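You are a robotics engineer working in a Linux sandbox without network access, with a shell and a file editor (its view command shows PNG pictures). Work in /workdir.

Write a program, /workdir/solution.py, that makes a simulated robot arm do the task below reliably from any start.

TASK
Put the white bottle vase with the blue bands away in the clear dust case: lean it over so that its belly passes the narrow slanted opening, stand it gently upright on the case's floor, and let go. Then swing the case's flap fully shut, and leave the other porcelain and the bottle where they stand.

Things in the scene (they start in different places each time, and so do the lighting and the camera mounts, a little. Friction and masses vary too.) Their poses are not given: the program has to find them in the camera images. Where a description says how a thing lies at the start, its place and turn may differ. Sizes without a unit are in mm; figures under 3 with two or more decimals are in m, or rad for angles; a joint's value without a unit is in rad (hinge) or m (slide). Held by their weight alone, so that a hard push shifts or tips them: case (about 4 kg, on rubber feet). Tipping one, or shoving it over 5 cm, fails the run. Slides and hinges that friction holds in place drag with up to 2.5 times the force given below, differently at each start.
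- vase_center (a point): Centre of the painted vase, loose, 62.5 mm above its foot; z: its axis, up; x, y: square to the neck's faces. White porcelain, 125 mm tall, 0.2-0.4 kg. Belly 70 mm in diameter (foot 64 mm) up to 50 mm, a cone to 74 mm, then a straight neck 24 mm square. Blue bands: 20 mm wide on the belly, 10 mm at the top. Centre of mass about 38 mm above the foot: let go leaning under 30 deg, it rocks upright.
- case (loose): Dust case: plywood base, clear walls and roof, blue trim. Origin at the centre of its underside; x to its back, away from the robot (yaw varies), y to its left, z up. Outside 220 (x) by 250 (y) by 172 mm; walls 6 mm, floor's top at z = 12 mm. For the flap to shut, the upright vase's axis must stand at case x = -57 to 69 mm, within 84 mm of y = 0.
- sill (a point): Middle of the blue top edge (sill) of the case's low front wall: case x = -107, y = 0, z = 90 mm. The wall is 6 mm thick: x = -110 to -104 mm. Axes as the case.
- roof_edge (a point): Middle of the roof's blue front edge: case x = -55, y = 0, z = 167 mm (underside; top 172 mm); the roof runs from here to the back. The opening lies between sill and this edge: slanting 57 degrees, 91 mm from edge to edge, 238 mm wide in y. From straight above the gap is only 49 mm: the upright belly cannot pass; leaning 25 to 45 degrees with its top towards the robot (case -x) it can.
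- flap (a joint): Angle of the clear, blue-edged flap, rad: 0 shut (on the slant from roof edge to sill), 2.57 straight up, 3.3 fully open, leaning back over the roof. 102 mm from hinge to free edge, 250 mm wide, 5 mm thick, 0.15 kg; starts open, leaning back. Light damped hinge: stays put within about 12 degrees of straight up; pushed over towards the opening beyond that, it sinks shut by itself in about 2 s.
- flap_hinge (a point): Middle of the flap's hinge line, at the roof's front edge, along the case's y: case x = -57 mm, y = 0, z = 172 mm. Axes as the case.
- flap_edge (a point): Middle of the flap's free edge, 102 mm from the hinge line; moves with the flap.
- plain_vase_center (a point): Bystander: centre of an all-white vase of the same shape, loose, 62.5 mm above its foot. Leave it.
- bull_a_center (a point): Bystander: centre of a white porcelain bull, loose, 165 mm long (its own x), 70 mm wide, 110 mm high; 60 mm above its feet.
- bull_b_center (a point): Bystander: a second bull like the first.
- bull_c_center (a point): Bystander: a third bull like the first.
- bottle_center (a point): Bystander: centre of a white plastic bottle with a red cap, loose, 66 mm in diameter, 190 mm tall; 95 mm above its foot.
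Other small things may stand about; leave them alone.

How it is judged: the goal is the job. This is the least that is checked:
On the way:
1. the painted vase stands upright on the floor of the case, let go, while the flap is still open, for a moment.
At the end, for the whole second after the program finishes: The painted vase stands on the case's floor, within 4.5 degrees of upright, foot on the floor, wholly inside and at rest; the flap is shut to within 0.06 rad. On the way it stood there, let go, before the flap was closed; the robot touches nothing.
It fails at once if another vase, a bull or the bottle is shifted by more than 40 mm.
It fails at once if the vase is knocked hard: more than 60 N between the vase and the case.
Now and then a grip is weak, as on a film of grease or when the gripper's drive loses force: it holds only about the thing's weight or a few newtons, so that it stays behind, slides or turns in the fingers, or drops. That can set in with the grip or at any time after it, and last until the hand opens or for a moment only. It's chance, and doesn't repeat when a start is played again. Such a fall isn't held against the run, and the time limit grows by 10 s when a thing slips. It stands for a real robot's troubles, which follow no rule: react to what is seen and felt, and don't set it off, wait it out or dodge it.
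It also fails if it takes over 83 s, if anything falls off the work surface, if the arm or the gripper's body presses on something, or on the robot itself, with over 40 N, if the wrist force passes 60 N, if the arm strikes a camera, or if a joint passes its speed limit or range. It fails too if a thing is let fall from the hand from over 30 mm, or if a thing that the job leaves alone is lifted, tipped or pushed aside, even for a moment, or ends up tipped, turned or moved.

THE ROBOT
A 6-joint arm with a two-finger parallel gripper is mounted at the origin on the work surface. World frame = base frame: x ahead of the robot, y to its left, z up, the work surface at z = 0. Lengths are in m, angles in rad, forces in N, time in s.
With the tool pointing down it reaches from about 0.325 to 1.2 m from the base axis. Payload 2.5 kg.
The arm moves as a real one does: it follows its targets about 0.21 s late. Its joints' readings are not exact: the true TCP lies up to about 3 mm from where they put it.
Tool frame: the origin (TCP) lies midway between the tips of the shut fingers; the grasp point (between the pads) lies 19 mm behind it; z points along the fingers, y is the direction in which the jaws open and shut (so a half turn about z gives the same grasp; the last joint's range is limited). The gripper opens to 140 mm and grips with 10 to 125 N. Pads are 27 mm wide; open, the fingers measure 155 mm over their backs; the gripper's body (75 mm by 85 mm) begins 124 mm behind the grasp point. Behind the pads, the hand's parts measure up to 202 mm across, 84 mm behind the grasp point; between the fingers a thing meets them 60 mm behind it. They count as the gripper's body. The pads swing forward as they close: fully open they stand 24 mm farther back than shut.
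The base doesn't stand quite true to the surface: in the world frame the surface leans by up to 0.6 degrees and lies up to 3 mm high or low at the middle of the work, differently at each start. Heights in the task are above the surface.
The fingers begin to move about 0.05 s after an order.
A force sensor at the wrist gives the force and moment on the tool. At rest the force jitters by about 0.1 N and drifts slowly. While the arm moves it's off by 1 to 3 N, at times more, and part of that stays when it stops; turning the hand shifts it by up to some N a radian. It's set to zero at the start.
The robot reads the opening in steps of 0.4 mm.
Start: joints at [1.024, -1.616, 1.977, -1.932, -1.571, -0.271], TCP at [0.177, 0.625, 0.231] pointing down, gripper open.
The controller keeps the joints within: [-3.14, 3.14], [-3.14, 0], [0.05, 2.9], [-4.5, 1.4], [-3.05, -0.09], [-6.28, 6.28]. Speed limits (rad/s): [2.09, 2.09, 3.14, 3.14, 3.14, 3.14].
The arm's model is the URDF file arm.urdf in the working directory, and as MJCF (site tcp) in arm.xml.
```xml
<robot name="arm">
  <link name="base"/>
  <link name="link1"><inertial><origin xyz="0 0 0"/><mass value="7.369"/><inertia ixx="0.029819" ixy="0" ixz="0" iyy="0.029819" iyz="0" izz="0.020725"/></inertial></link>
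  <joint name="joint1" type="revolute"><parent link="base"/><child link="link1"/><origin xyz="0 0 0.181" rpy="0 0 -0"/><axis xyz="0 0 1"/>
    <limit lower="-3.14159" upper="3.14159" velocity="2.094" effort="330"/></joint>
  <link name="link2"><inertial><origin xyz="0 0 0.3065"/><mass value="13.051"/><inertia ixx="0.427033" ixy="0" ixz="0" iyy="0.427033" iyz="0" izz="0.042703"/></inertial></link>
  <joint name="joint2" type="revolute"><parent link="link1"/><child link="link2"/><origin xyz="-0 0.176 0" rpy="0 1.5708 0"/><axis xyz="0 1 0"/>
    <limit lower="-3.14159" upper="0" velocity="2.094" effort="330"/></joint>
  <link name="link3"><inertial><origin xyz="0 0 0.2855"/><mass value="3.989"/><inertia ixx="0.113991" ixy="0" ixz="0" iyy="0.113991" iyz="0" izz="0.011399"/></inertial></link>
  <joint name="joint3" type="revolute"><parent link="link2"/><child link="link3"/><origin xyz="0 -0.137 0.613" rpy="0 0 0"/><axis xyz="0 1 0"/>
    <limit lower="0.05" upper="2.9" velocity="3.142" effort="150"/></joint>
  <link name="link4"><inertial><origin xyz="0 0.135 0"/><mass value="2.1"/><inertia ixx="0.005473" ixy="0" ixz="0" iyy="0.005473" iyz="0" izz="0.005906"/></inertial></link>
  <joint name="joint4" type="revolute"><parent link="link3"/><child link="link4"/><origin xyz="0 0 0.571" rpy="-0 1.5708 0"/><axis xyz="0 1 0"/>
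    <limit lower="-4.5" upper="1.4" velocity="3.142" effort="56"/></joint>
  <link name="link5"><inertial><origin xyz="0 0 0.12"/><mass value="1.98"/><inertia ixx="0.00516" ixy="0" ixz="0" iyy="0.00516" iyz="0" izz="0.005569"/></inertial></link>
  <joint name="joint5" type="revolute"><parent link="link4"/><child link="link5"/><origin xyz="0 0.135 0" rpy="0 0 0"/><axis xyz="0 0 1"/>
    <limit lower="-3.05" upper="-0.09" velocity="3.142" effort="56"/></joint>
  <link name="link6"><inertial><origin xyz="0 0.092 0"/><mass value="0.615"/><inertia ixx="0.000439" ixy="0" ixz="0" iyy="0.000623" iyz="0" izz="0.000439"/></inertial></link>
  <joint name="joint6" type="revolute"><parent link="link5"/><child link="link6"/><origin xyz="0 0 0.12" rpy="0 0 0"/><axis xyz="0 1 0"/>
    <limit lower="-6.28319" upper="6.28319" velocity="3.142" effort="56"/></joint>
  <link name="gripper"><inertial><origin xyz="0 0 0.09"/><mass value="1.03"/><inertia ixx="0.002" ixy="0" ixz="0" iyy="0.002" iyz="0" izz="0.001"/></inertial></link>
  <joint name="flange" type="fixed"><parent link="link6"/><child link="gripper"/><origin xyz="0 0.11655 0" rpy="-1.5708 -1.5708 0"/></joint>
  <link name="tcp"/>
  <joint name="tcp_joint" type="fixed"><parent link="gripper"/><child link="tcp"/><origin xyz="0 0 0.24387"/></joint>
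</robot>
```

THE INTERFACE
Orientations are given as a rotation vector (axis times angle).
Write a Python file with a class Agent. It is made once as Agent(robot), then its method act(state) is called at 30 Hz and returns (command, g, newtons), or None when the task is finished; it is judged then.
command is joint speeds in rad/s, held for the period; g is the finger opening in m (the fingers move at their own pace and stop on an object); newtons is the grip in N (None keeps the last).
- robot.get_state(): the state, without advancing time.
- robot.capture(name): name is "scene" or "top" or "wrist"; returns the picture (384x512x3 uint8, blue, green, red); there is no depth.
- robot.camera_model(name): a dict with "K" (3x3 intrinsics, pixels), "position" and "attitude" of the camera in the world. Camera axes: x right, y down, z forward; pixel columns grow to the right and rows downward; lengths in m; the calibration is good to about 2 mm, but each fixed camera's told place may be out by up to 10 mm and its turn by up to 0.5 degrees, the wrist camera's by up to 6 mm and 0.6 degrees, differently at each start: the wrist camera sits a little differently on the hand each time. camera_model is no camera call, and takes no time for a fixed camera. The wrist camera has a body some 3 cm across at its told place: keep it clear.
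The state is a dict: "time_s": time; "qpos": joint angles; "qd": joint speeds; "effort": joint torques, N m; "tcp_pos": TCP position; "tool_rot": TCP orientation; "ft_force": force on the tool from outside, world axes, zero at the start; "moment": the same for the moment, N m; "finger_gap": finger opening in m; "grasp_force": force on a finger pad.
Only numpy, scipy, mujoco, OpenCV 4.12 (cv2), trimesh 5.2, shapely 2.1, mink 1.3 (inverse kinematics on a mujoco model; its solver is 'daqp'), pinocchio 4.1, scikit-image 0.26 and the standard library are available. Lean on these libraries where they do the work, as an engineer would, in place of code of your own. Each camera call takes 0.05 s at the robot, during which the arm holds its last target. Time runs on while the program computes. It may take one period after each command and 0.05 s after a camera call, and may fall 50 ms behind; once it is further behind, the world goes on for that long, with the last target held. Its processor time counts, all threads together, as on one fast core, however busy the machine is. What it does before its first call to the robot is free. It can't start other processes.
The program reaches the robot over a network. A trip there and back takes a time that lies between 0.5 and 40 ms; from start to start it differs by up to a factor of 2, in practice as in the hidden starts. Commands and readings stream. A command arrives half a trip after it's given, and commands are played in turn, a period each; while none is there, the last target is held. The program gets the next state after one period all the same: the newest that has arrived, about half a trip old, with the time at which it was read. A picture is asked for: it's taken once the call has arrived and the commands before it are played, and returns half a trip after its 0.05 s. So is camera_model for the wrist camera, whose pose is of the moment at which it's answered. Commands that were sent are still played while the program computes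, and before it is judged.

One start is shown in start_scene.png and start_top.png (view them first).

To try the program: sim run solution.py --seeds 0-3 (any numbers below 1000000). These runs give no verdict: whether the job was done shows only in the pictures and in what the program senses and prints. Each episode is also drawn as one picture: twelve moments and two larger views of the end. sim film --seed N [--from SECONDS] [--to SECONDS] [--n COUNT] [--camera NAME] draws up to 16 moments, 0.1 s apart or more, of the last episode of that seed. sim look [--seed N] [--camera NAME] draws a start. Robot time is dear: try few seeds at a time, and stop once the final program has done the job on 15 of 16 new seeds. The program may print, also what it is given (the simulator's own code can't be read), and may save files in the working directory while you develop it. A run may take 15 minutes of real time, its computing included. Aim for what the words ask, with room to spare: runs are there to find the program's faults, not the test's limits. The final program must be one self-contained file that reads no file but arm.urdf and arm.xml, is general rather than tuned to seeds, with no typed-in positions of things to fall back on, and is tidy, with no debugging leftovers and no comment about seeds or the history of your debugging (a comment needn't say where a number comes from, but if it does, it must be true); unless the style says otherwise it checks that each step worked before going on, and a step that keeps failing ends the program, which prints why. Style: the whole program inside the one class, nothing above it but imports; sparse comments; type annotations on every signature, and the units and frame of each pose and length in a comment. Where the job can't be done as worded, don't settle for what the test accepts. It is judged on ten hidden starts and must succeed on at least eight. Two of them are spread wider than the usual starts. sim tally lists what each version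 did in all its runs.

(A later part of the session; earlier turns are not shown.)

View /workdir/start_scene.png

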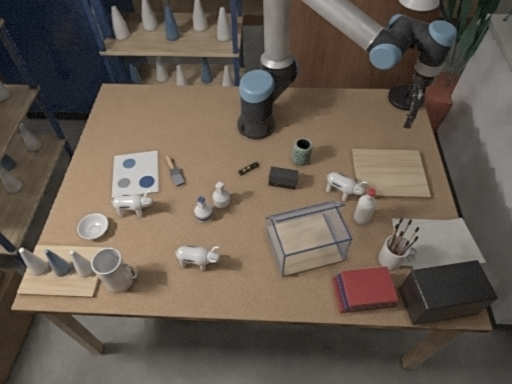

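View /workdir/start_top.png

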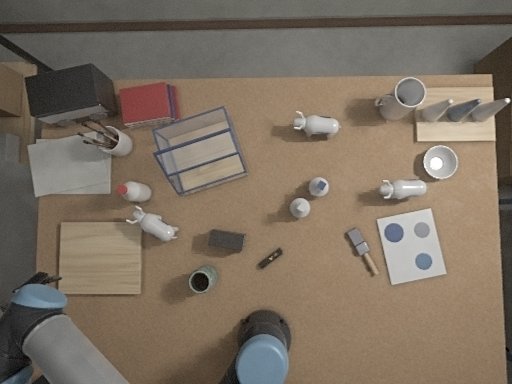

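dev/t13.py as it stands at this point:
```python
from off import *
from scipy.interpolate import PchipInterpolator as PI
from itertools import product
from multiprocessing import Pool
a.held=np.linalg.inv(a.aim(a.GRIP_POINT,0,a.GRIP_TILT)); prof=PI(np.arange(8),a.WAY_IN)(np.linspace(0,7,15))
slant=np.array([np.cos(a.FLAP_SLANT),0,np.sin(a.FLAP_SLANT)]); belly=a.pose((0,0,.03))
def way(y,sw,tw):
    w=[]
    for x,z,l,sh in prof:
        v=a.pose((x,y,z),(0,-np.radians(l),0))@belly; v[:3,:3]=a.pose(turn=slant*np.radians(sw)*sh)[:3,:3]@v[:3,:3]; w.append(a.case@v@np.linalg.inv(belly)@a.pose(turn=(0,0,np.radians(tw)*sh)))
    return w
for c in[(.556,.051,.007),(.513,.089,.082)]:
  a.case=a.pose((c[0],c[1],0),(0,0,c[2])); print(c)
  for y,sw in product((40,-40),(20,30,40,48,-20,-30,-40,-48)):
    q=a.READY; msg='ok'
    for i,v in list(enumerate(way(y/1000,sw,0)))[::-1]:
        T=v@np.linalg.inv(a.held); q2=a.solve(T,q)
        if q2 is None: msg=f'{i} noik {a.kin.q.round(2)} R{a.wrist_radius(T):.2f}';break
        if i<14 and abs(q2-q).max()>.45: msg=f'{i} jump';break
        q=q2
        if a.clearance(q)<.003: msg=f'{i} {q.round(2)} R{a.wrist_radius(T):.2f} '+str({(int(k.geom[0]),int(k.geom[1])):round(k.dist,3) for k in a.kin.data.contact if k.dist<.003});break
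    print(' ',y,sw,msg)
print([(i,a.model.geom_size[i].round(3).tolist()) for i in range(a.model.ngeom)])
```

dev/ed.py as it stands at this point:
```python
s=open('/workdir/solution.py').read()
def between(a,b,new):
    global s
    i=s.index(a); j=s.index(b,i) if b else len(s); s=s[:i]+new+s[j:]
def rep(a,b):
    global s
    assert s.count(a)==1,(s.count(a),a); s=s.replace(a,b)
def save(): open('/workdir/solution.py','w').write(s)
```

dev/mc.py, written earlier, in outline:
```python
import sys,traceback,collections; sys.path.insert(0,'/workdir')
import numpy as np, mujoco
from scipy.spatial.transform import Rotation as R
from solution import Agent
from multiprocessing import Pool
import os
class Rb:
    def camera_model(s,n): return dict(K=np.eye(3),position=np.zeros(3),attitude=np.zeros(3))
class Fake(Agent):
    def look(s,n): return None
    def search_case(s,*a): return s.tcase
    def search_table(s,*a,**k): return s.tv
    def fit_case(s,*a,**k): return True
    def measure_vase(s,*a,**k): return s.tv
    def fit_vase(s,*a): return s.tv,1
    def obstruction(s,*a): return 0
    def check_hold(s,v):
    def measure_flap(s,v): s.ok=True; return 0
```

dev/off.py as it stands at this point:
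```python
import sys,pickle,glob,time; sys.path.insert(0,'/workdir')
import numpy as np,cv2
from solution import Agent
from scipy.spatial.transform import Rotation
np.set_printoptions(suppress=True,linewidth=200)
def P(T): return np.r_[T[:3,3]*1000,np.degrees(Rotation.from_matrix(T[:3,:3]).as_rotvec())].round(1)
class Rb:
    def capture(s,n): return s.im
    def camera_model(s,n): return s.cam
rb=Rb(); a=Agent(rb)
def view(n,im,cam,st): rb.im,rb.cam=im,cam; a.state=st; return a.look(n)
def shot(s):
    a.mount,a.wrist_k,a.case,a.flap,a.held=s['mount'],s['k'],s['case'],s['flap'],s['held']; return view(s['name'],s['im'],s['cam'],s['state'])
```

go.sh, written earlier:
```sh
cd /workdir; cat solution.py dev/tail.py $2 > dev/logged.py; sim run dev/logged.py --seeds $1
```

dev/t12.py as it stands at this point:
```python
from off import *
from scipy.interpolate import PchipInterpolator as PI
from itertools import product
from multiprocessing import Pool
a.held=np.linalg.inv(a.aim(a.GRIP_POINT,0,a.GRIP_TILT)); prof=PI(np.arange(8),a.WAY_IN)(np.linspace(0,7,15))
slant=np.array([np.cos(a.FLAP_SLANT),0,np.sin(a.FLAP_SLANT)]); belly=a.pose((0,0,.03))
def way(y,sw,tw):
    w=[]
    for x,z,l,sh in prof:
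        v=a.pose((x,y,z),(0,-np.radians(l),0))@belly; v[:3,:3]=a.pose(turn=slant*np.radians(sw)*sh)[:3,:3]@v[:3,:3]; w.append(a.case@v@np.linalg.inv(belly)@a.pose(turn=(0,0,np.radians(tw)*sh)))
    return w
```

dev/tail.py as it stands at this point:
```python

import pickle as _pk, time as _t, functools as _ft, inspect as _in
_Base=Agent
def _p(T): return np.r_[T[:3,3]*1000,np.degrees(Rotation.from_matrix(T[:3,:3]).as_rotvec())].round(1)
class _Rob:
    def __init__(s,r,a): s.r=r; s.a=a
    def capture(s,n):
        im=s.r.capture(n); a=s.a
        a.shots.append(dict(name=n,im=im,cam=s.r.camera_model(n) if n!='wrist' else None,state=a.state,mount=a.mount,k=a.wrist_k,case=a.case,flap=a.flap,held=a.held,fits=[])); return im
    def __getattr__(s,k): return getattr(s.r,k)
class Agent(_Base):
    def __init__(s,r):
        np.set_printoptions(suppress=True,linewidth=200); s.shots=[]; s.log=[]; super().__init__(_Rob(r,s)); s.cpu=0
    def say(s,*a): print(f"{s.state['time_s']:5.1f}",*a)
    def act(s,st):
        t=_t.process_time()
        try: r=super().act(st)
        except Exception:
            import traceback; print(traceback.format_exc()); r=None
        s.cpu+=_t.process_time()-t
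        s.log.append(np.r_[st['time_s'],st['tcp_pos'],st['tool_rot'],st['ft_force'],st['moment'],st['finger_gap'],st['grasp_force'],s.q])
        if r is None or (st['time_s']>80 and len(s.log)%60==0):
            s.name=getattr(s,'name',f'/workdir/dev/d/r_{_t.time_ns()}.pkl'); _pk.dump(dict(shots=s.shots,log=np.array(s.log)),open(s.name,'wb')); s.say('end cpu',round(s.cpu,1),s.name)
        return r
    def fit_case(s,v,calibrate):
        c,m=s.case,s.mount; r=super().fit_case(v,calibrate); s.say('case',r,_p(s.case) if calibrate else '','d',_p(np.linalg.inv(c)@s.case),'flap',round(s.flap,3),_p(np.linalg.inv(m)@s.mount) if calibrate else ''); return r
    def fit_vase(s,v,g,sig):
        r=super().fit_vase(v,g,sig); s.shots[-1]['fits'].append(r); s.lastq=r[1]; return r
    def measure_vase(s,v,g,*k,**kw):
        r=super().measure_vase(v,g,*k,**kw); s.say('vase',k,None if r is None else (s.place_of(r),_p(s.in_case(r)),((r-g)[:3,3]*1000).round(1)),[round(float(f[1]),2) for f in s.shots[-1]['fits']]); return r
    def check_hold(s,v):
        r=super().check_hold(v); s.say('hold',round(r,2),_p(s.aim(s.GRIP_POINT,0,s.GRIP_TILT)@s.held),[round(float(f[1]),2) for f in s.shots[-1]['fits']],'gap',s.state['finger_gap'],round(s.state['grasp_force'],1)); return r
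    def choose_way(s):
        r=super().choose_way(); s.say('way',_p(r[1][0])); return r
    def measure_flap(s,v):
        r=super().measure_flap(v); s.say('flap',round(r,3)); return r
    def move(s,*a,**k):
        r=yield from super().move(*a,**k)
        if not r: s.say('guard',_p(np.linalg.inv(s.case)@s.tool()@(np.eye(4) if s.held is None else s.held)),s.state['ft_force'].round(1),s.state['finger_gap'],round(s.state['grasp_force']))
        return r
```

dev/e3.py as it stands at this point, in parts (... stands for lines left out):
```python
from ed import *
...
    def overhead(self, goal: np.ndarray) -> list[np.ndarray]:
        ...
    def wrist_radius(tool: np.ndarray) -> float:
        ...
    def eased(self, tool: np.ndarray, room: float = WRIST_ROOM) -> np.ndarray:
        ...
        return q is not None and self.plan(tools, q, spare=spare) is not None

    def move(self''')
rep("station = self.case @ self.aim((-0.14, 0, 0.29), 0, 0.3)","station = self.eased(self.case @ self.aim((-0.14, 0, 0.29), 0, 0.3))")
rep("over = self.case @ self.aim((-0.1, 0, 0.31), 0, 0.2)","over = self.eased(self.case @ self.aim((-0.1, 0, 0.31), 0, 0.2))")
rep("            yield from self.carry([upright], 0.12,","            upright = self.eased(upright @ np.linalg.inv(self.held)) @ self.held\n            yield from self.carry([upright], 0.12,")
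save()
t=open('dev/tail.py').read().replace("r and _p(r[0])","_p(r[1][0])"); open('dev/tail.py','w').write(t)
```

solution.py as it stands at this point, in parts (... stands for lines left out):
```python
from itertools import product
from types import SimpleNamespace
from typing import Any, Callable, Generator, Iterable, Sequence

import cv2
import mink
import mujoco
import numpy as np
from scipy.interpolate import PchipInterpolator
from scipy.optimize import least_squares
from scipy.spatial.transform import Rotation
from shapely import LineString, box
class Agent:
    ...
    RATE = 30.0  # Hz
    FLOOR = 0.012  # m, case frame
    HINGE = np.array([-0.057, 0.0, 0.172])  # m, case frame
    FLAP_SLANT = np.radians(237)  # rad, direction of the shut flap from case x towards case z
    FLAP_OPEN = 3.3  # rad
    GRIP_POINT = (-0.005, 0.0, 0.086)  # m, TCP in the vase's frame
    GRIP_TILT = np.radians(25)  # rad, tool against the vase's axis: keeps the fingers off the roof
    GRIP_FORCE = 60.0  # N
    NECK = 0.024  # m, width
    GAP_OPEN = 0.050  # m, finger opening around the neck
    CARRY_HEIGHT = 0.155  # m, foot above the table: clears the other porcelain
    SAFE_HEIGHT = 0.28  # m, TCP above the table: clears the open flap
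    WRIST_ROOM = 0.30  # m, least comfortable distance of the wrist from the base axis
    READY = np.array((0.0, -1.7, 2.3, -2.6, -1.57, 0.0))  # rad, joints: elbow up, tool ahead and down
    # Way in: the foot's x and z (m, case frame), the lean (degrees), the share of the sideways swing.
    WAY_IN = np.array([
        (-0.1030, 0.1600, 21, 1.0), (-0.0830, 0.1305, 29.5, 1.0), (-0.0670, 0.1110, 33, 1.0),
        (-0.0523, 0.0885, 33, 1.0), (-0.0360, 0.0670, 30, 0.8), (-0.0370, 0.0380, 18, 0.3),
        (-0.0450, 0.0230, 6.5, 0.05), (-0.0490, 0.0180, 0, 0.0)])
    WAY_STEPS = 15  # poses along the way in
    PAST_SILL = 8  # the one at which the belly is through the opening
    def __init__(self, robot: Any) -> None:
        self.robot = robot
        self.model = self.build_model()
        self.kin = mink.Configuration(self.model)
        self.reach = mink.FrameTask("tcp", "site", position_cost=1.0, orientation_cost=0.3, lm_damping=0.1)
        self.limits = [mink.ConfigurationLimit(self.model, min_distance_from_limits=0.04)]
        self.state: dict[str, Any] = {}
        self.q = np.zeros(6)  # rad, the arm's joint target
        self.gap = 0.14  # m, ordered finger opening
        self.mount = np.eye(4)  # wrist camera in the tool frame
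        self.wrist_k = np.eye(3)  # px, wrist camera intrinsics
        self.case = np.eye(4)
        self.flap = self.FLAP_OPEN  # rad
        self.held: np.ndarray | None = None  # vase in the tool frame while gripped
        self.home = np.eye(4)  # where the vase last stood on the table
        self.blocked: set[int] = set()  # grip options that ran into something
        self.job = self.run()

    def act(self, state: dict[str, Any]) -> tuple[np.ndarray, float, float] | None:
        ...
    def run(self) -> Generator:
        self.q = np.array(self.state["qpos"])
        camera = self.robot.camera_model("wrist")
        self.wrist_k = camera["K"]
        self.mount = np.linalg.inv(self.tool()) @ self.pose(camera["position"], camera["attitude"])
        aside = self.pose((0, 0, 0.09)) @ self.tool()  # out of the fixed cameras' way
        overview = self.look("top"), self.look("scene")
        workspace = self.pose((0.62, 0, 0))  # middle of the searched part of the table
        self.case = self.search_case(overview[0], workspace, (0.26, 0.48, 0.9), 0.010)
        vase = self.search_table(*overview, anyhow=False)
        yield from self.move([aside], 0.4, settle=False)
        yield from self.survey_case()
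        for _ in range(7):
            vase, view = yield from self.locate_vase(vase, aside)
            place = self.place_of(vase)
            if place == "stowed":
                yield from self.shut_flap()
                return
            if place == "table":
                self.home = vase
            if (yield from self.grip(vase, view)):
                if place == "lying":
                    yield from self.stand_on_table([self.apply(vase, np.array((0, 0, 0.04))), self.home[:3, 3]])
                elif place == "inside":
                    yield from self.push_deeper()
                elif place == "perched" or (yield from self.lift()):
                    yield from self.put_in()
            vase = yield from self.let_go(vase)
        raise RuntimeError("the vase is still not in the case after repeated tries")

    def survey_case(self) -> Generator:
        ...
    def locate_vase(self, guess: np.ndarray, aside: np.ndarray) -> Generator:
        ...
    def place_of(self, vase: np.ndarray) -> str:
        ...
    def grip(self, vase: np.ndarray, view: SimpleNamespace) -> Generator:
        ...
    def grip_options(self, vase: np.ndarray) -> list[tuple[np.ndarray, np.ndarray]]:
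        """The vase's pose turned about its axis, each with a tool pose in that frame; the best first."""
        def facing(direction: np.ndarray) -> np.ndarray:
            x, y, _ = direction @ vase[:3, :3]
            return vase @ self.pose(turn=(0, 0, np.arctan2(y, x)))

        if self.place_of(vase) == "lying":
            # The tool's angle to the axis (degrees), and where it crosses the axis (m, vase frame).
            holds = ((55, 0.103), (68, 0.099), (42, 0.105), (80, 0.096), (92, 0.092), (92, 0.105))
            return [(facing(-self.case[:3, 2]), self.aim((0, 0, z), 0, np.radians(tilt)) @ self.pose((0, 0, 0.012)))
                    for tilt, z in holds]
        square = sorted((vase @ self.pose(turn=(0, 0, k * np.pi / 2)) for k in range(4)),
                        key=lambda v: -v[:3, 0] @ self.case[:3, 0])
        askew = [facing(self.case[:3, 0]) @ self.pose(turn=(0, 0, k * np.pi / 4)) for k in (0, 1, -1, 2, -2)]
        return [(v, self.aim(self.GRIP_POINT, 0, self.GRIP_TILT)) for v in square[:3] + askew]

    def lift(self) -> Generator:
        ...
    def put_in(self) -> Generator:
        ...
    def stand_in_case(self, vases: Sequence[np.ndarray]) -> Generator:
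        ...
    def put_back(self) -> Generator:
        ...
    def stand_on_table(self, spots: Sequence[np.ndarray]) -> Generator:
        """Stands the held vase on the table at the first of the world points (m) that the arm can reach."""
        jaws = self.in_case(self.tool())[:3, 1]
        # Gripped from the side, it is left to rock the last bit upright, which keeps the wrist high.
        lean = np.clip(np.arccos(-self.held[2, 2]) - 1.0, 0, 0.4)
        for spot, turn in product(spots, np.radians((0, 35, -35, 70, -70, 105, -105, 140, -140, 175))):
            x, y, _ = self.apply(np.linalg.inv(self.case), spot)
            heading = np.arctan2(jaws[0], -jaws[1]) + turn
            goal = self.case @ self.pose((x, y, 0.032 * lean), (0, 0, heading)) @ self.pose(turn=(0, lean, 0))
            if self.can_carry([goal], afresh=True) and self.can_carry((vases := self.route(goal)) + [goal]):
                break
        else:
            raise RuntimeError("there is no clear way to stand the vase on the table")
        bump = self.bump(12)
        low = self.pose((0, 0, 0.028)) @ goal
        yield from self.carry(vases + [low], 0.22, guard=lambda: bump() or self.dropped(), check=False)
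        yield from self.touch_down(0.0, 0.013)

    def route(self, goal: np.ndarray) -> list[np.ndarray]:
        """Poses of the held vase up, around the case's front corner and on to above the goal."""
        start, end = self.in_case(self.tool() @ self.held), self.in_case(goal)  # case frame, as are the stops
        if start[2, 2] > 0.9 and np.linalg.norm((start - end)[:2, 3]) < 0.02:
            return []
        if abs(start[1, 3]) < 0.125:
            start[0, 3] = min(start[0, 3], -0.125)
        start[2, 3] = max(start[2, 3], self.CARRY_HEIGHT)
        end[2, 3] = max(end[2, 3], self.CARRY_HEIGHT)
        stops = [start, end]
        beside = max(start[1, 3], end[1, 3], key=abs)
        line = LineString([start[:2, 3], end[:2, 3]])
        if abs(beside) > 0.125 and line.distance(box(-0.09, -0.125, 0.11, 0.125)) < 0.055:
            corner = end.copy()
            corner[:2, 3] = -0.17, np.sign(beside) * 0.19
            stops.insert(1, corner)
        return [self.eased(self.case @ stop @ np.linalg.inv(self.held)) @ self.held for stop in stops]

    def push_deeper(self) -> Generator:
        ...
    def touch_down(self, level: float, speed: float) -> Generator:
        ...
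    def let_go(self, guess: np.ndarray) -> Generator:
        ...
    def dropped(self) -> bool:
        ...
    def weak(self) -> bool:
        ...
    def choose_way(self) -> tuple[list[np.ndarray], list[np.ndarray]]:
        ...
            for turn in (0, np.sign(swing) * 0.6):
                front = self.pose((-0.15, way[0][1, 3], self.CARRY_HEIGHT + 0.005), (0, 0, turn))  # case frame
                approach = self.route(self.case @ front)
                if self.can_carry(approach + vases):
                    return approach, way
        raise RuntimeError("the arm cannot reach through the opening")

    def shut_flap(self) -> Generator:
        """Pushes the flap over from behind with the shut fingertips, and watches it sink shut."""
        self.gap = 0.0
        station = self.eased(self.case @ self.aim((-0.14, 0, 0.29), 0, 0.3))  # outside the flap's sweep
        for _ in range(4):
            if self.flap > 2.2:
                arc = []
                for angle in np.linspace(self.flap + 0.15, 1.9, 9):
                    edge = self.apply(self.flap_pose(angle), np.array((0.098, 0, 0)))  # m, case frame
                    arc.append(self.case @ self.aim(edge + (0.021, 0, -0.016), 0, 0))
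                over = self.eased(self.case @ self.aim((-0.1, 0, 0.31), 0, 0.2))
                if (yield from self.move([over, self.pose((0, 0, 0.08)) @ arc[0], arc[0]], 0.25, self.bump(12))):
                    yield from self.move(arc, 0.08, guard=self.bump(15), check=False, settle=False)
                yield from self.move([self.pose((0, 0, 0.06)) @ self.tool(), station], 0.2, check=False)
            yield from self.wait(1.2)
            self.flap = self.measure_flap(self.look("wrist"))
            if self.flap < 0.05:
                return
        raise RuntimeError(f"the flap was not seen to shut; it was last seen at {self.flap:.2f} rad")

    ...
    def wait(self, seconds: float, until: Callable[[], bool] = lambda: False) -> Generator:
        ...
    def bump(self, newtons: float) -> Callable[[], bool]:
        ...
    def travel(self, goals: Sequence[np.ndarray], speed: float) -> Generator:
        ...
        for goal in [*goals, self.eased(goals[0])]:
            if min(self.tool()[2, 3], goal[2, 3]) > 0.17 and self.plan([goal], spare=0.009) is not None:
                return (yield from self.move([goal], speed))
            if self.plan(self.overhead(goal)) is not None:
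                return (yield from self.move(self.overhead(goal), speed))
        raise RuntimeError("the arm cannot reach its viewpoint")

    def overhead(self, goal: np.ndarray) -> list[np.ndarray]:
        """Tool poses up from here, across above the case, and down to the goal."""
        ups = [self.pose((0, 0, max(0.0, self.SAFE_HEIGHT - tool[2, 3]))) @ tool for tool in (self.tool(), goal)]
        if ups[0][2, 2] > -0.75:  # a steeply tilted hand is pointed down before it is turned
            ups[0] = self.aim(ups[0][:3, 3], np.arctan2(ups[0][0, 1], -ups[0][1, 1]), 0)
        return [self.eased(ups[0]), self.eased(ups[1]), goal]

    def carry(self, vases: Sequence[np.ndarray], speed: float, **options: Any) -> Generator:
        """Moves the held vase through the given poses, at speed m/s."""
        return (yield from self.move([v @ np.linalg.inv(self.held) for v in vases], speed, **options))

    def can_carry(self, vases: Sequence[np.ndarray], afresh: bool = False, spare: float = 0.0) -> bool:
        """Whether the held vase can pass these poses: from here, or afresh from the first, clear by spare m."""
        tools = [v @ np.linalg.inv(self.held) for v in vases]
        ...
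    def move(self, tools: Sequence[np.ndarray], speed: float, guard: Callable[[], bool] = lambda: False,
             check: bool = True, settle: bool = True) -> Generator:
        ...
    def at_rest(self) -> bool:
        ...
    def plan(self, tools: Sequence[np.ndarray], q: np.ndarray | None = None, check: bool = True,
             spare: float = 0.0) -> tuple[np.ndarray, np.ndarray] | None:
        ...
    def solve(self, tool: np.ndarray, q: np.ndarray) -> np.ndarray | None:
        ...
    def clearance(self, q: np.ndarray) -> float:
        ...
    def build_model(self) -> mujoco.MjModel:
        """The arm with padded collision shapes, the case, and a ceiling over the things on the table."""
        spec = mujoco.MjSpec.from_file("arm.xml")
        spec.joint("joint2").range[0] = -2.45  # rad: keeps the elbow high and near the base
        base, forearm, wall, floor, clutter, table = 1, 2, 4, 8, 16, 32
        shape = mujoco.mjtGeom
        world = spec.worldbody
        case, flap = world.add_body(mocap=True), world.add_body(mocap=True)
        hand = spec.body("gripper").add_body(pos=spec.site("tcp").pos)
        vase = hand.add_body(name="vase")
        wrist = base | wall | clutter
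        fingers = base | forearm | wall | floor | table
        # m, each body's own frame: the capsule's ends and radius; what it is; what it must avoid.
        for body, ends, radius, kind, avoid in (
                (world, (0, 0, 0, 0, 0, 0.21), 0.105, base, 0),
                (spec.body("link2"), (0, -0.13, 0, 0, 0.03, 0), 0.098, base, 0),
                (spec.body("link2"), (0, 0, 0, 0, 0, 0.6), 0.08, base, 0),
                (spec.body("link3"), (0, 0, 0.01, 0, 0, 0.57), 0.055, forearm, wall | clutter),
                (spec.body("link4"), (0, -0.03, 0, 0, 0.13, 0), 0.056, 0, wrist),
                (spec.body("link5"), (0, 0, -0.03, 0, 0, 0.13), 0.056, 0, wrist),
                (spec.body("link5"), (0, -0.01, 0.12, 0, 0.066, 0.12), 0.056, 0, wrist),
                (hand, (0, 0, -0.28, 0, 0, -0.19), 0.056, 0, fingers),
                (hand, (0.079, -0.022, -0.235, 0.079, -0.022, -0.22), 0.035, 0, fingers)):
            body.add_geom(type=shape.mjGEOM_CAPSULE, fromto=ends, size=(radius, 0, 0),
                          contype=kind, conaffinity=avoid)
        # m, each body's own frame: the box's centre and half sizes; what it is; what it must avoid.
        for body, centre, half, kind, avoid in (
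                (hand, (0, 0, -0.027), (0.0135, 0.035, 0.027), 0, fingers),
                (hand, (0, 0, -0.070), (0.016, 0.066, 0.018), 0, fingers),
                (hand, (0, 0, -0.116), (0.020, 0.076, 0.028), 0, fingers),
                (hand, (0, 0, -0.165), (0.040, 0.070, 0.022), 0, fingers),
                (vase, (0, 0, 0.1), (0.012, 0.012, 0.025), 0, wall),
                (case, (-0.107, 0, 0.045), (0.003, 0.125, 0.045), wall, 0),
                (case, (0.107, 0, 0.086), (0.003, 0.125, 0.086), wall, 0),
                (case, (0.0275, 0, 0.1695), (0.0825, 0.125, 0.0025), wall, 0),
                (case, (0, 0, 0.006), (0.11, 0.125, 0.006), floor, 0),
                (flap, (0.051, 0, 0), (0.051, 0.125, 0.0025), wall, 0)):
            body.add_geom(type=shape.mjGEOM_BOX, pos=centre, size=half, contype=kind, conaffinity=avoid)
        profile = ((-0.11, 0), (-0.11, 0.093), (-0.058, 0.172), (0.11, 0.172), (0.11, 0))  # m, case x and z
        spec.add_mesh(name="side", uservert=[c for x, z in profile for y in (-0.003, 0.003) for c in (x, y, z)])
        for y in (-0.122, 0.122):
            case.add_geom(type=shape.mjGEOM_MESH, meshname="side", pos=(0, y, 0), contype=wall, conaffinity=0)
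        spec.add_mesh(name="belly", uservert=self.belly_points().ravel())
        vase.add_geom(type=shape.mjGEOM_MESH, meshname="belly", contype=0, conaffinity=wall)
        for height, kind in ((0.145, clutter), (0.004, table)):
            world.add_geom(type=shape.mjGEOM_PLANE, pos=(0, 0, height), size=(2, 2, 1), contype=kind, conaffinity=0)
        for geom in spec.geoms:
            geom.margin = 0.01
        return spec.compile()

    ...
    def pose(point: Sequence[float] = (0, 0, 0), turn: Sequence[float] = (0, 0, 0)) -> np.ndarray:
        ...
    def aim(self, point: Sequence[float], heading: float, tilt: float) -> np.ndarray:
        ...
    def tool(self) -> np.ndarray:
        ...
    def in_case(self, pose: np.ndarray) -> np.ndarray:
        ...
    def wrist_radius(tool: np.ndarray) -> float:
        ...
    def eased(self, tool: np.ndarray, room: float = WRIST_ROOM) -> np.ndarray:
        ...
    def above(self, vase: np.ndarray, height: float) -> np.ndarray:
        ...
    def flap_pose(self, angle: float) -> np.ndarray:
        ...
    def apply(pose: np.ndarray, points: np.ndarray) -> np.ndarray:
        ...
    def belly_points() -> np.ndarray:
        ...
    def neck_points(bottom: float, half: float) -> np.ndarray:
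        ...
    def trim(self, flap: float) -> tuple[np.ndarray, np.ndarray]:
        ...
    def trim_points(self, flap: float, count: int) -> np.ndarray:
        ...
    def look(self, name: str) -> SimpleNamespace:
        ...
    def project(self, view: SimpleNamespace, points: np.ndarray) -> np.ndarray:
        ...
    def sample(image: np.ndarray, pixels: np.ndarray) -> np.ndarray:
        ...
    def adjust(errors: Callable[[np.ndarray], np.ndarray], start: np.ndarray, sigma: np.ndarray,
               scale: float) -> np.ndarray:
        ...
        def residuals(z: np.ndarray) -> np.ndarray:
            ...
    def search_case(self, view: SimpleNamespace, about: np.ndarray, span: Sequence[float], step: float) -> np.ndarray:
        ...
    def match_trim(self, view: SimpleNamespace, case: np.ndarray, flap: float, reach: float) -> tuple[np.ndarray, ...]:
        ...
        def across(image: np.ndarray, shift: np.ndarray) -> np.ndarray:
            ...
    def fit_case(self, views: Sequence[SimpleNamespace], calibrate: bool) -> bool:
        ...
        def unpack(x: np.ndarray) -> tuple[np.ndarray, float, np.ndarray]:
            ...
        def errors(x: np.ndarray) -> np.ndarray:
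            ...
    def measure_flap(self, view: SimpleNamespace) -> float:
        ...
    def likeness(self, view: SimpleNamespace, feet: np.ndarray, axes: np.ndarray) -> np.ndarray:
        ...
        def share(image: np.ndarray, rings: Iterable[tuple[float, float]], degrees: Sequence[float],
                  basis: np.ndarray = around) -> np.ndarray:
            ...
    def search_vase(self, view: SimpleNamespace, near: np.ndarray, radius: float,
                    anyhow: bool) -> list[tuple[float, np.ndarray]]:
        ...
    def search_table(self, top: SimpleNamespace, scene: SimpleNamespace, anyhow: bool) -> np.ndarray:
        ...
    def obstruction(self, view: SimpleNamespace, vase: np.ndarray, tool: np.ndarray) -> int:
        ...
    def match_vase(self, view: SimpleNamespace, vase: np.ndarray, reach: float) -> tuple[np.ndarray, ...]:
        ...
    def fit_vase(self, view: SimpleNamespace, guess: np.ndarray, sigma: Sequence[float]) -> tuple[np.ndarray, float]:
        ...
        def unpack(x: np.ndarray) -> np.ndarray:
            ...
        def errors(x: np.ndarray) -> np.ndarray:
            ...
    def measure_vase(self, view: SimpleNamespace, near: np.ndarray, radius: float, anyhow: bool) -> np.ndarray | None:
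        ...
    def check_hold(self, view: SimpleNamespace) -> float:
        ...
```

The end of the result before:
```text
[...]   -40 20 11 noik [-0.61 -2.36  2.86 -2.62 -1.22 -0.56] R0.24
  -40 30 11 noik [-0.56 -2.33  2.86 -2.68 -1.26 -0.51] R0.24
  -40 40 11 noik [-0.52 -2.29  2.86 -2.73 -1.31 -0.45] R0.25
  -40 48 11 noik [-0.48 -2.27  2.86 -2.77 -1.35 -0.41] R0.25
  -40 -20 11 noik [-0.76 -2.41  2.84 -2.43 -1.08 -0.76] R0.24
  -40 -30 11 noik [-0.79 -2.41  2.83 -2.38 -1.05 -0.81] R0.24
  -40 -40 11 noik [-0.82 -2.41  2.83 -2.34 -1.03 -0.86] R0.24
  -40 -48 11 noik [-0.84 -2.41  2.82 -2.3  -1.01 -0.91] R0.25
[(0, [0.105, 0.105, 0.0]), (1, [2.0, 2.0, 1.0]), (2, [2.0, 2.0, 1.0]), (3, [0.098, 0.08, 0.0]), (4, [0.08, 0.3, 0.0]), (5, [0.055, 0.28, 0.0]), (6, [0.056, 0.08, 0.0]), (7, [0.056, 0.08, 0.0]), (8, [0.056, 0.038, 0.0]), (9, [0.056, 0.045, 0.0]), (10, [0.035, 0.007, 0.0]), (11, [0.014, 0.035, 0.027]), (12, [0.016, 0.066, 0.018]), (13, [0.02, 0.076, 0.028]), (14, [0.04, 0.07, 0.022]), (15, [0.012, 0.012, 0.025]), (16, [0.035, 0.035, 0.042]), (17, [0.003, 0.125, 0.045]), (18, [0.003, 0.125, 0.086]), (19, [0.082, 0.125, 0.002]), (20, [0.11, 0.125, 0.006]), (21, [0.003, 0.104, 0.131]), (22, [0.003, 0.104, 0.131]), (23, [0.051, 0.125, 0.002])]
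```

```bash
cd /workdir; sed -i 's/def way(y,sw,tw):/def way(y,sw,tw,p=1):/; s/np.radians(sw)\*sh/np.radians(sw)*max(sh,0)**p/; s/np.radians(tw)\*sh/np.radians(tw)/' dev/t12.py; cp dev/t12.py dev/t13.py; cat >> dev/t13.py <<'E'
import collections
a.model.geom_conaffinity[[15,16]]|=8; a.model.body_conaffinity[:]=63
O=list(product((50,40,-40),(20,30,38,-20,-30,-38),(0,15,-15),(1,.5,.3)))
def f(c):
    a.case=a.pose((c[0],c[1],0),(0,0,c[2]))
    return [a.can_carry(way(y/1000,sw,tw,p)[::-1],True,.003) for y,sw,tw,p in O]
C=[(.567,.057,.113),(.493,.115,.112),(.513,.089,.082),(.521,.014,.015),(.505,.122,.287),(.553,.018,-.073),(.547,.148,.228),(.529,.065,.102),(.508,.226,.351),(.556,.051,.007),(.504,.193,.244),(.501,.17,.207),(.529,.018,-.044),(.505,.075,0),(.49,.185,.047),(.53,.1,.17)]
for pad in(0,.015):
    a.model.geom_size[[0,3,4],0]-=pad
    M=np.array(Pool(4).map(f,C)); print(pad,M.any(1).astype(int),[(O[i],int(M[:,i].sum())) for i in np.argsort(-M.sum(0))[:14]])
    for tw,p in product((0,15,-15),(1,.5,.3)): print('  ',tw,p,M[:,[o[2:]==(tw,p) for o in O]].any(1).sum(),end=';')
    print()
E
OMP_NUM_THREADS=1 python3 dev/t13.py
```

```text
0 [1 0 0 0 0 1 1 0 0 1 1 0 0 0 1 1] [((40, 38, 0, 1), 5), ((-40, -38, 0, 1), 3), ((40, -38, 0, 0.5), 2), ((40, 20, 0, 1), 1), ((-40, 30, 0, 0.3), 1), ((-40, 38, 0, 0.5), 1), ((40, 30, 0, 1), 1), ((40, 20, 0, 0.5), 1), ((-40, 30, 0, 0.5), 1), ((50, -38, 0, 0.5), 1), ((-40, -30, 0, 1), 1), ((50, 20, -15, 0.3), 0), ((50, 20, 0, 1), 0), ((50, 20, 0, 0.5), 0)]
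   0 1 7;   0 0.5 3;   0 0.3 1;   15 1 0;   15 0.5 0;   15 0.3 0;   -15 1 0;   -15 0.5 0;   -15 0.3 0;
0.015 [1 0 0 0 0 1 1 0 1 1 1 1 0 0 1 1] [((40, 38, 0, 1), 7), ((40, 30, 0, 1), 6), ((40, -38, 0, 0.5), 5), ((-40, -38, 0, 1), 5), ((-40, -30, 0, 1), 2), ((50, -38, 0, 0.5), 2), ((40, 20, 0, 0.5), 1), ((40, -38, 0, 1), 1), ((-40, 30, 0, 0.3), 1), ((-40, 30, 0, 0.5), 1), ((-40, 38, 0, 0.5), 1), ((40, 20, 0, 1), 1), ((50, -38, 0, 1), 1), ((50, 20, 0, 1), 0)]
   0 1 9;   0 0.5 6;   0 0.3 1;   15 1 0;   15 0.5 0;   15 0.3 0;   -15 1 0;   -15 0.5 0;   -15 0.3 0;
```

```bash
cd /workdir; cp dev/t12.py dev/t13.py; cat >> dev/t13.py <<'E'
import mujoco
a.case=a.pose((.556,.051,0),(0,0,.007)); q=a.READY
for v in way(.04,40,0)[:3:-1]: q=a.solve(v@np.linalg.inv(a.held),q)
print(a.clearance(q)); d=a.kin.data; g=np.array(np.meshgrid(*[np.linspace(-1,1,15)]*3)).reshape(3,-1).T
from scipy.spatial.distance import cdist
print('sampled distance',cdist(*[d.geom_xpos[i]+(g*a.model.geom_size[i])@d.geom_xmat[i].reshape(3,3).T for i in(11,23)]).min())
E
python3 dev/t13.py
cat > dev/e10.py <<'E'
from ed import *
rep('''            body.add_geom(type=shape.mjGEOM_BOX, pos=centre, size=half, contype=kind, conaffinity=avoid)
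''','''            # Meshes, because MuJoCo's box-box test reports false contacts when it is given a margin.
            mesh = spec.add_mesh(name=f"box{len(spec.meshes)}", uservert=np.ravel(half * corners))
            body.add_geom(type=shape.mjGEOM_MESH, meshname=mesh.name, pos=centre, contype=kind, conaffinity=avoid)
''')
rep("        # m, each body's own frame: the box's","        corners = np.array(list(product((-1, 1), repeat=3)))\n        # m, each body's own frame: the box's")
rep("    GRIP_FORCE =","    CRAMPED_TILT = np.radians(14)  # rad, likewise, for a case so near the base that the arm lacks room\n    GRIP_FORCE =")
rep("        self.blocked: set","        self.tilt = self.GRIP_TILT  # rad, of the grip that takes the vase in\n        self.blocked: set")
rep("        yield from self.survey_case()\n","        yield from self.survey_case()\n        self.choose_tilt()\n")
rep("        return [(v, self.aim(self.GRIP_POINT, 0, self.GRIP_TILT)) for v in square[:3] + askew]","        tilt = self.GRIP_TILT if self.place_of(vase) == \"inside\" else self.tilt\n        return [(v, self.aim(self.GRIP_POINT, 0, tilt)) for v in square[:3] + askew]")
between("    def choose_way","    def shut_flap",'''    def choose_tilt(self) -> None:
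        """Picks the grip's tilt so that the arm can follow the vase in, even if it turns a little in the hand."""
        for self.tilt in (self.GRIP_TILT, self.CRAMPED_TILT):
            self.held = np.linalg.inv(self.aim(self.GRIP_POINT, 0, self.tilt + 0.04))
            reachable = next(self.ways(), None) is not None
            self.held = None
            if reachable:
                return
        raise RuntimeError("the case stands too near the base for the arm to reach through its opening")

    def ways(self) -> Iterator[list[np.ndarray]]:
        """Vase poses through the opening (case frame) that the arm can follow, the least swung sideways first."""
        profile = PchipInterpolator(np.arange(len(self.WAY_IN)), self.WAY_IN)
        slant = np.array([np.cos(self.FLAP_SLANT), 0, np.sin(self.FLAP_SLANT)])
        belly = self.pose((0, 0, 0.03))
        # m, case x: a steeper hand must stop short of the roof, and the vase is gripped again to move it in.
        short = 0.0 if self.tilt == self.GRIP_TILT else 0.011
        # The place along the opening (m, case y) and the swing about the opening's slant.
        options = product((0, 0.04, -0.04), np.radians((0, 10, -10, 20, -20, 30, -30, 38, -38)))
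        for y, swing in sorted(options, key=lambda o: abs(o[0]) * 3 + abs(o[1])):
            way = []
            for x, z, lean, share in profile(np.linspace(0, len(self.WAY_IN) - 1, self.WAY_STEPS)):
                vase = self.pose((x - short * (1 - share) ** 2, y, z), (0, -np.radians(lean), 0)) @ belly
                vase[:3, :3] = self.pose(turn=slant * swing * share)[:3, :3] @ vase[:3, :3]
                way.append(vase @ np.linalg.inv(belly))
            if self.can_carry([self.case @ v for v in way[::-1]], afresh=True, spare=0.003):
                yield way

    def choose_way(self) -> tuple[list[np.ndarray], list[np.ndarray]]:
        """Vase poses to the opening, around the case or else over it, and through the opening (case frame)."""
        for height in (self.CARRY_HEIGHT, self.SAFE_HEIGHT):
            for way in islice(self.ways(), 6):
                for turn in (0, 0.6, -0.6):
                    front = self.pose((-0.15, way[0][1, 3], self.CARRY_HEIGHT + 0.005), (0, 0, turn))  # case frame
                    approach = self.route(self.case @ front, height)
                    if self.can_carry(approach + [self.case @ v for v in way]):
                        return approach, way
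        raise RuntimeError("the arm cannot take the vase through the opening")

''')
rep("import product","import islice, product"); rep("Iterable, Sequence","Iterable, Iterator, Sequence")
rep('''    def route(self, goal: np.ndarray) -> list[np.ndarray]:
        """Poses of the held vase up, around the case's front corner and on to above the goal."""''','''    def route(self, goal: np.ndarray, height: float) -> list[np.ndarray]:
        """Poses of the held vase up to a height (m, case frame), past the case and on to above the goal."""''')
rep("max(start[2, 3], self.CARRY_HEIGHT)","max(start[2, 3], height)"); rep("max(end[2, 3], self.CARRY_HEIGHT)","max(end[2, 3], height)")
rep("        if abs(beside) > 0.125 and line.distance(box(-0.09, -0.125, 0.11, 0.125)) < 0.055:","        outline = box(-0.09, -0.125, 0.11, 0.125)  # m, case frame: what stands as high as the carried vase\n        if height < self.SAFE_HEIGHT and abs(beside) > 0.125 and line.distance(outline) < 0.055:")
between("        for spot, turn in product(spots","            x, y, _ = self.apply(np.linalg.inv(self.case), spot)","""        turns = np.radians((0, 35, -35, 70, -70, 105, -105, 140, -140, 175))
        for height, spot, turn in product((self.CARRY_HEIGHT, self.SAFE_HEIGHT), spots, turns):
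""")
rep("            if self.can_carry([goal], afresh=True) and self.can_carry((vases := self.route(goal)) + [goal]):","            vases = self.route(goal, height)\n            if self.can_carry([goal], afresh=True) and self.can_carry(vases + [goal]):")
save()
t=open('dev/tail.py').read().replace("s.aim(s.GRIP_POINT,0,s.GRIP_TILT)","s.aim(s.GRIP_POINT,0,s.tilt)"); open('dev/tail.py','w').write(t)
E
python3 dev/e10.py; export OMP_NUM_THREADS=1; XR='(.48,.58)' YR='(-.02,.25)' python3 dev/mc.py 200 '' 30; python3 dev/mc.py 80 in 4
```

```text
-0.03361939655896148
sampled distance 0.023466051462787216
 Counter({'ok': 177, 'put_in:222': 12, 'grip:177': 5, 'shut_flap:404': 4, 'choose_tilt:362': 2})
t,v,q6 mean/max [39.902  1.592  1.71 ] [51.9  1.7  2.8]
choose_tilt:362 111 [0.495 0.026 0.007] [0.683 0.038 0.   ]
choose_tilt:362 162 [0.487 0.043 0.159] [ 0.689 -0.328  0.   ]
grip:177 25 [ 0.496 -0.02  -0.312] [ 0.541 -0.329  0.   ]
grip:177 85 [ 0.484  0.107 -0.041] [ 0.496 -0.078  0.   ]
grip:177 102 [0.496 0.138 0.356] [ 0.518 -0.07   0.   ]
grip:177 127 [ 0.486  0.037 -0.221] [ 0.72 -0.21  0.  ]
grip:177 184 [0.482 0.138 0.418] [ 0.657 -0.025  0.   ]
put_in:222 0 [ 0.544  0.053 -0.505] [ 0.729 -0.02   0.   ]
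put_in:222 16 [ 0.537  0.096 -0.447] [ 0.709 -0.005  0.   ]
put_in:222 22 [ 0.517  0.034 -0.453] [ 0.636 -0.155  0.   ]
put_in:222 43 [ 0.545 -0.008 -0.528] [ 0.697 -0.107  0.   ]
put_in:222 60 [ 0.512 -0.013 -0.49 ] [ 0.747 -0.002  0.   ]
put_in:222 64 [ 0.574  0.121 -0.478] [ 0.745 -0.092  0.   ]
put_in:222 75 [0.501 0.021 0.181] [0.726 0.03  0.   ]
put_in:222 103 [ 0.511  0.041 -0.35 ] [ 0.704 -0.004  0.   ]
put_in:222 113 [ 0.487  0.021 -0.391] [ 0.621 -0.155  0.   ]
put_in:222 142 [0.482 0.009 0.163] [ 0.737 -0.037  0.   ]
put_in:222 152 [ 0.502  0.05  -0.496] [ 0.598 -0.124  0.   ]
put_in:222 159 [ 0.561  0.136 -0.153] [0.75  0.016 0.   ]
shut_flap:404 65 [ 0.485  0.12  -0.138] [ 0.512 -0.314  0.   ]
shut_flap:404 182 [ 0.497  0.066 -0.027] [ 0.608 -0.235  0.   ]
shut_flap:404 187 [0.505 0.075 0.005] [ 0.646 -0.272  0.   ]
shut_flap:404 188 [0.49  0.174 0.371] [ 0.622 -0.055  0.   ]
in Counter({'ok': 69, 'locate_vase:146': 11})
t,v,q6 mean/max [43.668  1.614  1.625] [47.7  1.7  2.5]
locate_vase:146 6 [ 0.621  0.103 -0.144] [ 0.643 -0.205  0.   ]
locate_vase:146 7 [0.636 0.269 0.303] [ 0.494 -0.216  0.   ]
locate_vase:146 9 [0.678 0.086 0.113] [ 0.564 -0.146  0.   ]
locate_vase:146 13 [0.677 0.257 0.342] [ 0.506 -0.301  0.   ]
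```

```bash
cd /workdir; cat > dev/e11.py <<'E'
from ed import *
rep("        if abs(start[1, 3]) < 0.125:\n","        if abs(start[1, 3]) < 0.125 and start[0, 3] < 0:\n")
rep("station = self.eased(self.case @ self.aim((-0.14, 0, 0.29), 0, 0.3))","station = self.eased(self.case @ self.aim((-0.14, 0, 0.29), 0, 0.3), 0.33)")
between("    def overhead(","    def carry(",'''    def overhead(self, goal: np.ndarray) -> list[np.ndarray]:
        """Tool poses up from here, across above the case, and down to the goal."""
        start, end = (self.pose((0, 0, max(0.0, self.SAFE_HEIGHT - t[2, 3]))) @ t for t in (self.tool(), goal))
        stops = [start, end]
        if start[2, 2] > -0.75:  # a steeply tilted hand is pointed down before it is turned
            stops.insert(1, self.aim(start[:3, 3], np.arctan2(start[0, 1], -start[1, 1]), 0))
        return [self.eased(stop) for stop in stops] + [goal]

''')
save()
E
python3 dev/e11.py; export OMP_NUM_THREADS=1; XR='(.48,.58)' YR='(-.02,.25)' python3 dev/mc.py 200 '' 30; python3 dev/mc.py 80 in 4; cat > dev/t14.py <<'E'
import sys; sys.argv=['x','1','in']
import mc,numpy as np
from off import P
o=mc.Fake.travel
def tr(s,g,sp):
    try: return (yield from o(s,g,sp))
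    except RuntimeError:
        print(P(s.in_case(s.tool())),s.q.round(2),s.clearance(s.q),s.wrist_radius(s.tool())); w=s.overhead(g[0])
        for k in range(1,len(w)+1): print(P(s.in_case(w[k-1])),s.plan(w[:k]) is not None,s.plan(w[:k],check=False) is not None,s.kin.q.round(2))
        raise
mc.Fake.travel=tr; print(mc.one(6),mc.one(7))
E
python3 dev/t14.py
```

```text
 Counter({'ok': 187, 'grip:177': 7, 'shut_flap:404': 4, 'choose_tilt:362': 2})
t,v,q6 mean/max [39.896  1.594  1.735] [51.8  1.7  2.8]
choose_tilt:362 111 [0.495 0.026 0.007] [0.683 0.038 0.   ]
choose_tilt:362 162 [0.487 0.043 0.159] [ 0.689 -0.328  0.   ]
grip:177 25 [ 0.496 -0.02  -0.312] [ 0.541 -0.329  0.   ]
grip:177 75 [0.501 0.021 0.181] [0.726 0.03  0.   ]
grip:177 85 [ 0.484  0.107 -0.041] [ 0.496 -0.078  0.   ]
grip:177 102 [0.496 0.138 0.356] [ 0.518 -0.07   0.   ]
grip:177 127 [ 0.486  0.037 -0.221] [ 0.72 -0.21  0.  ]
grip:177 142 [0.482 0.009 0.163] [ 0.737 -0.037  0.   ]
grip:177 184 [0.482 0.138 0.418] [ 0.657 -0.025  0.   ]
shut_flap:404 65 [ 0.485  0.12  -0.138] [ 0.512 -0.314  0.   ]
shut_flap:404 182 [ 0.497  0.066 -0.027] [ 0.608 -0.235  0.   ]
shut_flap:404 187 [0.505 0.075 0.005] [ 0.646 -0.272  0.   ]
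shut_flap:404 188 [0.49  0.174 0.371] [ 0.622 -0.055  0.   ]
in Counter({'ok': 80})
t,v,q6 mean/max [43.685  1.623  1.634] [48.   1.7  2.5]
('ok', 43.7, np.float64(1.69), np.float64(1.1)) ('ok', 43.4, np.float64(1.68), np.float64(1.9))
```

```bash
cd /workdir; sed -n 404p solution.py; python3 - <<'E'
import sys; sys.path.insert(0,'dev')
from ed import *
rep('''                over = self.eased(self.case @ self.aim((-0.1, 0, 0.31), 0, 0.2))
                if (yield from self.move([over, self.pose((0, 0, 0.08)) @ arc[0], arc[0]], 0.25, self.bump(12))):''','''                over = self.eased(self.case @ self.aim((-0.1, 0, 0.31), 0, 0.2), 0.33)
                if (yield from self.move([over, self.pose((0, 0, 0.08)) @ arc[0], arc[0]], 0.25, self.bump(12))):''')
rep("WRIST_ROOM = 0.30 ","WRIST_ROOM = 0.31 ")
save()
E
export OMP_NUM_THREADS=1; XR='(.48,.58)' YR='(-.02,.25)' python3 dev/mc.py 200 '' 30;  XR='(.53,.76)' YR='(0,.34)' ; export XR YR; python3 dev/mc.py 240 '' 10; for m in back lie perch in; do python3 dev/mc.py 80 $m 0; done
```

```text
                if (yield from self.move([over, self.pose((0, 0, 0.08)) @ arc[0], arc[0]], 0.25, self.bump(12))):
 Counter({'ok': 187, 'grip:177': 7, 'shut_flap:404': 4, 'choose_tilt:362': 2})
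t,v,q6 mean/max [39.924  1.593  1.735] [51.9  1.7  2.8]
choose_tilt:362 111 [0.495 0.026 0.007] [0.683 0.038 0.   ]
choose_tilt:362 162 [0.487 0.043 0.159] [ 0.689 -0.328  0.   ]
grip:177 25 [ 0.496 -0.02  -0.312] [ 0.541 -0.329  0.   ]
grip:177 75 [0.501 0.021 0.181] [0.726 0.03  0.   ]
grip:177 85 [ 0.484  0.107 -0.041] [ 0.496 -0.078  0.   ]
grip:177 102 [0.496 0.138 0.356] [ 0.518 -0.07   0.   ]
grip:177 127 [ 0.486  0.037 -0.221] [ 0.72 -0.21  0.  ]
grip:177 142 [0.482 0.009 0.163] [ 0.737 -0.037  0.   ]
grip:177 184 [0.482 0.138 0.418] [ 0.657 -0.025  0.   ]
shut_flap:404 65 [ 0.485  0.12  -0.138] [ 0.512 -0.314  0.   ]
shut_flap:404 182 [ 0.497  0.066 -0.027] [ 0.608 -0.235  0.   ]
shut_flap:404 187 [0.505 0.075 0.005] [ 0.646 -0.272  0.   ]
shut_flap:404 188 [0.49  0.174 0.371] [ 0.622 -0.055  0.   ]
 Counter({'ok': 240})
t,v,q6 mean/max [37.846  1.59   1.547] [47.9  1.7  2.5]
back Counter({'ok': 80})
t,v,q6 mean/max [58.991  1.621  1.576] [66.9  1.7  2.5]
lie Counter({'ok': 65, 'grip:177': 5, 'stand_on_table:287': 5, 'put_in:222': 3, 'locate_vase:146': 2})
t,v,q6 mean/max [68.14   1.681  2.452] [77.1   1.71  4.  ]
perch Counter({'ok': 80})
t,v,q6 mean/max [48.862  1.621  1.577] [57.2  1.7  2.5]
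in Counter({'ok': 80})
t,v,q6 mean/max [43.536  1.613  1.582] [48.   1.7  2.5]
```

```bash
cd /workdir; python3 - <<'E'
import sys; sys.path.insert(0,'dev')
from ed import *
rep('''                over = self.eased(self.case @ self.aim((-0.1, 0, 0.31), 0, 0.2), 0.33)
                if (yield from self.move([over, self.pose((0, 0, 0.08)) @ arc[0], arc[0]], 0.25, self.bump(12))):''','''                if (yield from self.move(self.overhead(arc[0]), 0.22, guard=self.bump(12))):''')
save()
E
export OMP_NUM_THREADS=1; XR='(.48,.76)' YR='(-.02,.3)' python3 dev/mc.py 240 '' 12; unset OMP_NUM_THREADS
cat > dev/cr.py <<'E'

_L=Agent
class Agent(_L):
    def choose_tilt(s): s.tilt=s.CRAMPED_TILT
E
sh dev/go.sh 102 dev/cr.py | sed 's/array//g' | cut -c1-170
cat > dev/tu.py <<'E'

_L=Agent
class Agent(_L):
    n=-1
    def act(s,st):
        if 0<=s.n<25: st=dict(st,grasp_force=59.)
        r=super().act(st)
        if r is None: return r
        if s.n<0 and s.held is not None and st['grasp_force']>30:
            x,y,z=s.in_case(s.tool()@s.held)[:3,3]
            if x>-.112 and abs(y)<.06: s.n=0; s.say('INJECT')
        if s.n>=0: s.n+=1
        if 0<s.n<12: return r[0],.0237,r[2]
        return r
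E
sh dev/go.sh 101 dev/tu.py | sed 's/array//g' | cut -c1-190
```

```text
 Counter({'ok': 235, 'grip:177': 5})
t,v,q6 mean/max [38.105  1.586  1.586] [50.7   1.71  2.7 ]
grip:177 142 [0.486 0.014 0.163] [ 0.737 -0.037  0.   ]
grip:177 162 [0.5   0.055 0.159] [ 0.689 -0.328  0.   ]
grip:177 184 [0.485 0.167 0.418] [ 0.657 -0.025  0.   ]
grip:177 230 [0.482 0.145 0.455] [ 0.748 -0.178  0.   ]
grip:177 239 [0.484 0.058 0.235] [ 0.536 -0.306  0.   ]
seed 102: ran (61.48 s, 0.5 s of it while the program computed)
  peaks (forces smoothed over 0.04 s; joint_speed as a share of its limit): {'wrist_N': 6.13, 'joint_speed': 0.62}
  printed:
      7.3 case True [541.7  77.9  -1.8   0.3   0.2  -1.4] d [-4.3 -4.1 -1.8  0.3  0.2 -0.5] flap 3.296 [-0.1  3.9 -3.3 -0.1 -0.   0.1]
      9.5 vase (0.05, False) ('table', ([ -37. , -409.7,    0. ,   -0.1,   -0.1,  -28.4]), ([-10.1,  -5.6,  -3.5])) [0.99, 0.99, 0.99]
     13.7 hold 0.13 [-0.1  0.5 -0.2  0.   0.1  0.9] [0.93] gap 0.022134 59.3
     14.9 hold 0.18 [ 0.   0.3 -1.   0.   0.   1.8] [0.93] gap 0.022134 58.8
     14.9 way [-104.2   -8.3  160.8  -13.8  -20.8  -14.6]
     20.4 hold 0.24 [ 0.3  0.2 -1.9  0.  -0.2  2.3] [0.81] gap 0.022134 58.8
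     20.4 case True  d [ 0.2 -0.4 -0.4  0.  -0.  -0.4] flap 3.305 
     24.1 hold 0.26 [-0.6  0.3 -1.7  0.1  0.6  2.4] [0.88] gap 0.022134 58.9
     29.5 guard [-60.   -0.   11.5   0.    0.   -0. ] [-0.3 -0.   1. ] 0.022134 59
     32.9 vase (0.05, False) ('inside', ([-60. ,  -0.9,  11.9,   0. ,   0.1,  -5.9]), ([ 0. , -0.9,  0.4])) [0.8, 0.79, 0.77, 0.0, 0.0, 0.0]
     41.0 vase (0.05, False) ('inside', ([-59.6,  -0.9,  11.9,  -0. ,   0. ,  -6. ]), ([-0.5, -0.7,  0.1])) [0.8, 0.8, 0.74, 0.0, 0.0, 0.0]
     48.8 guard [-49.2  -0.2  12.2   0.    0.   -0. ] [ 0.8 -0.1 -0.8] 0.021777 60
     52.3 vase (0.05, False) ('stowed', ([-49. ,  -1.3,  11.9,   0. ,   0.1,  90.4]), ([ 0.2, -1.2, -0.3])) [0.79, 0.85, 0.87, 0.26, 0.0, 0.04]
     60.1 flap -0.01
     60.1 end cpu 2.3 /workdir/dev/d/r_1799228540754900293.pkl
seed 102 drawn, picture: /workdir/pics/film_23_102.png
1 run
seed 101: ran (41.7 s, 0.41 s of it while the program computed)
  peaks (forces smoothed over 0.04 s; joint_speed as a share of its limit): {'wrist_N': 6.0, 'joint_speed': 0.5}
  printed:
      7.3 case True [696.5 120.   -0.9  -0.1  -0.2   8.9] d [ 1.1  3.9 -0.9 -0.2 -0.2 -0.8] flap 3.294 [-0.3 -2.4  1.5  0.1 -0.1  0.1]
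      9.3 vase (0.05, False) ('table', ([-150.6, -264.6,   -0.1,   -0.2,   -0.1,   -0.5]), ([ 1.2,  2. , -0.8])) [1.0, 1.0, 1.0]
     13.9 hold 0.15 [-0.1  0.2 -0.6  0.1  0.1  0.5] [0.96] gap 0.021777 59.4
     15.3 hold 0.12 [-0.1  0.3 -1.1  0.1  0.1  0.6] [0.97] gap 0.021777 58.9
     15.3 way [-103.3   -4.2  160.2   -6.9  -20.9   -7.3]
     18.7 INJECT
     19.9 hold 0.32 [ 0.2 -0.2 -2.3 -0.   0.1  0.9] [0.96] gap 0.021777 60.4
     19.9 case True  d [ 0.   0.2  0.3  0.   0.  -0.2] flap 3.308 
     23.6 hold 1.28 [-7.3 -0.4 -3.7 -0.1  3.8  1. ] [0.88] gap 0.02142 60.1
     29.4 guard [-49.4   0.1  10.2   0.    0.1   0. ] [ 0.7 -0.1  0.9] 0.02142 60
     32.6 vase (0.05, False) ('stowed', ([-48.8,   0.4,  12. ,   0. ,   0. ,  -3.6]), ([0.5, 0.3, 1.8])) [0.94, 0.98, 0.94, 0.16, 0.0, 0.04, 0.0, 0.0, 0.0]
     40.3 flap -0.01
     40.3 end cpu 1.6 /workdir/dev/d/r_1799228615268781179.pkl
seed 101 drawn, picture: /workdir/pics/film_24_101.png
1 run
```

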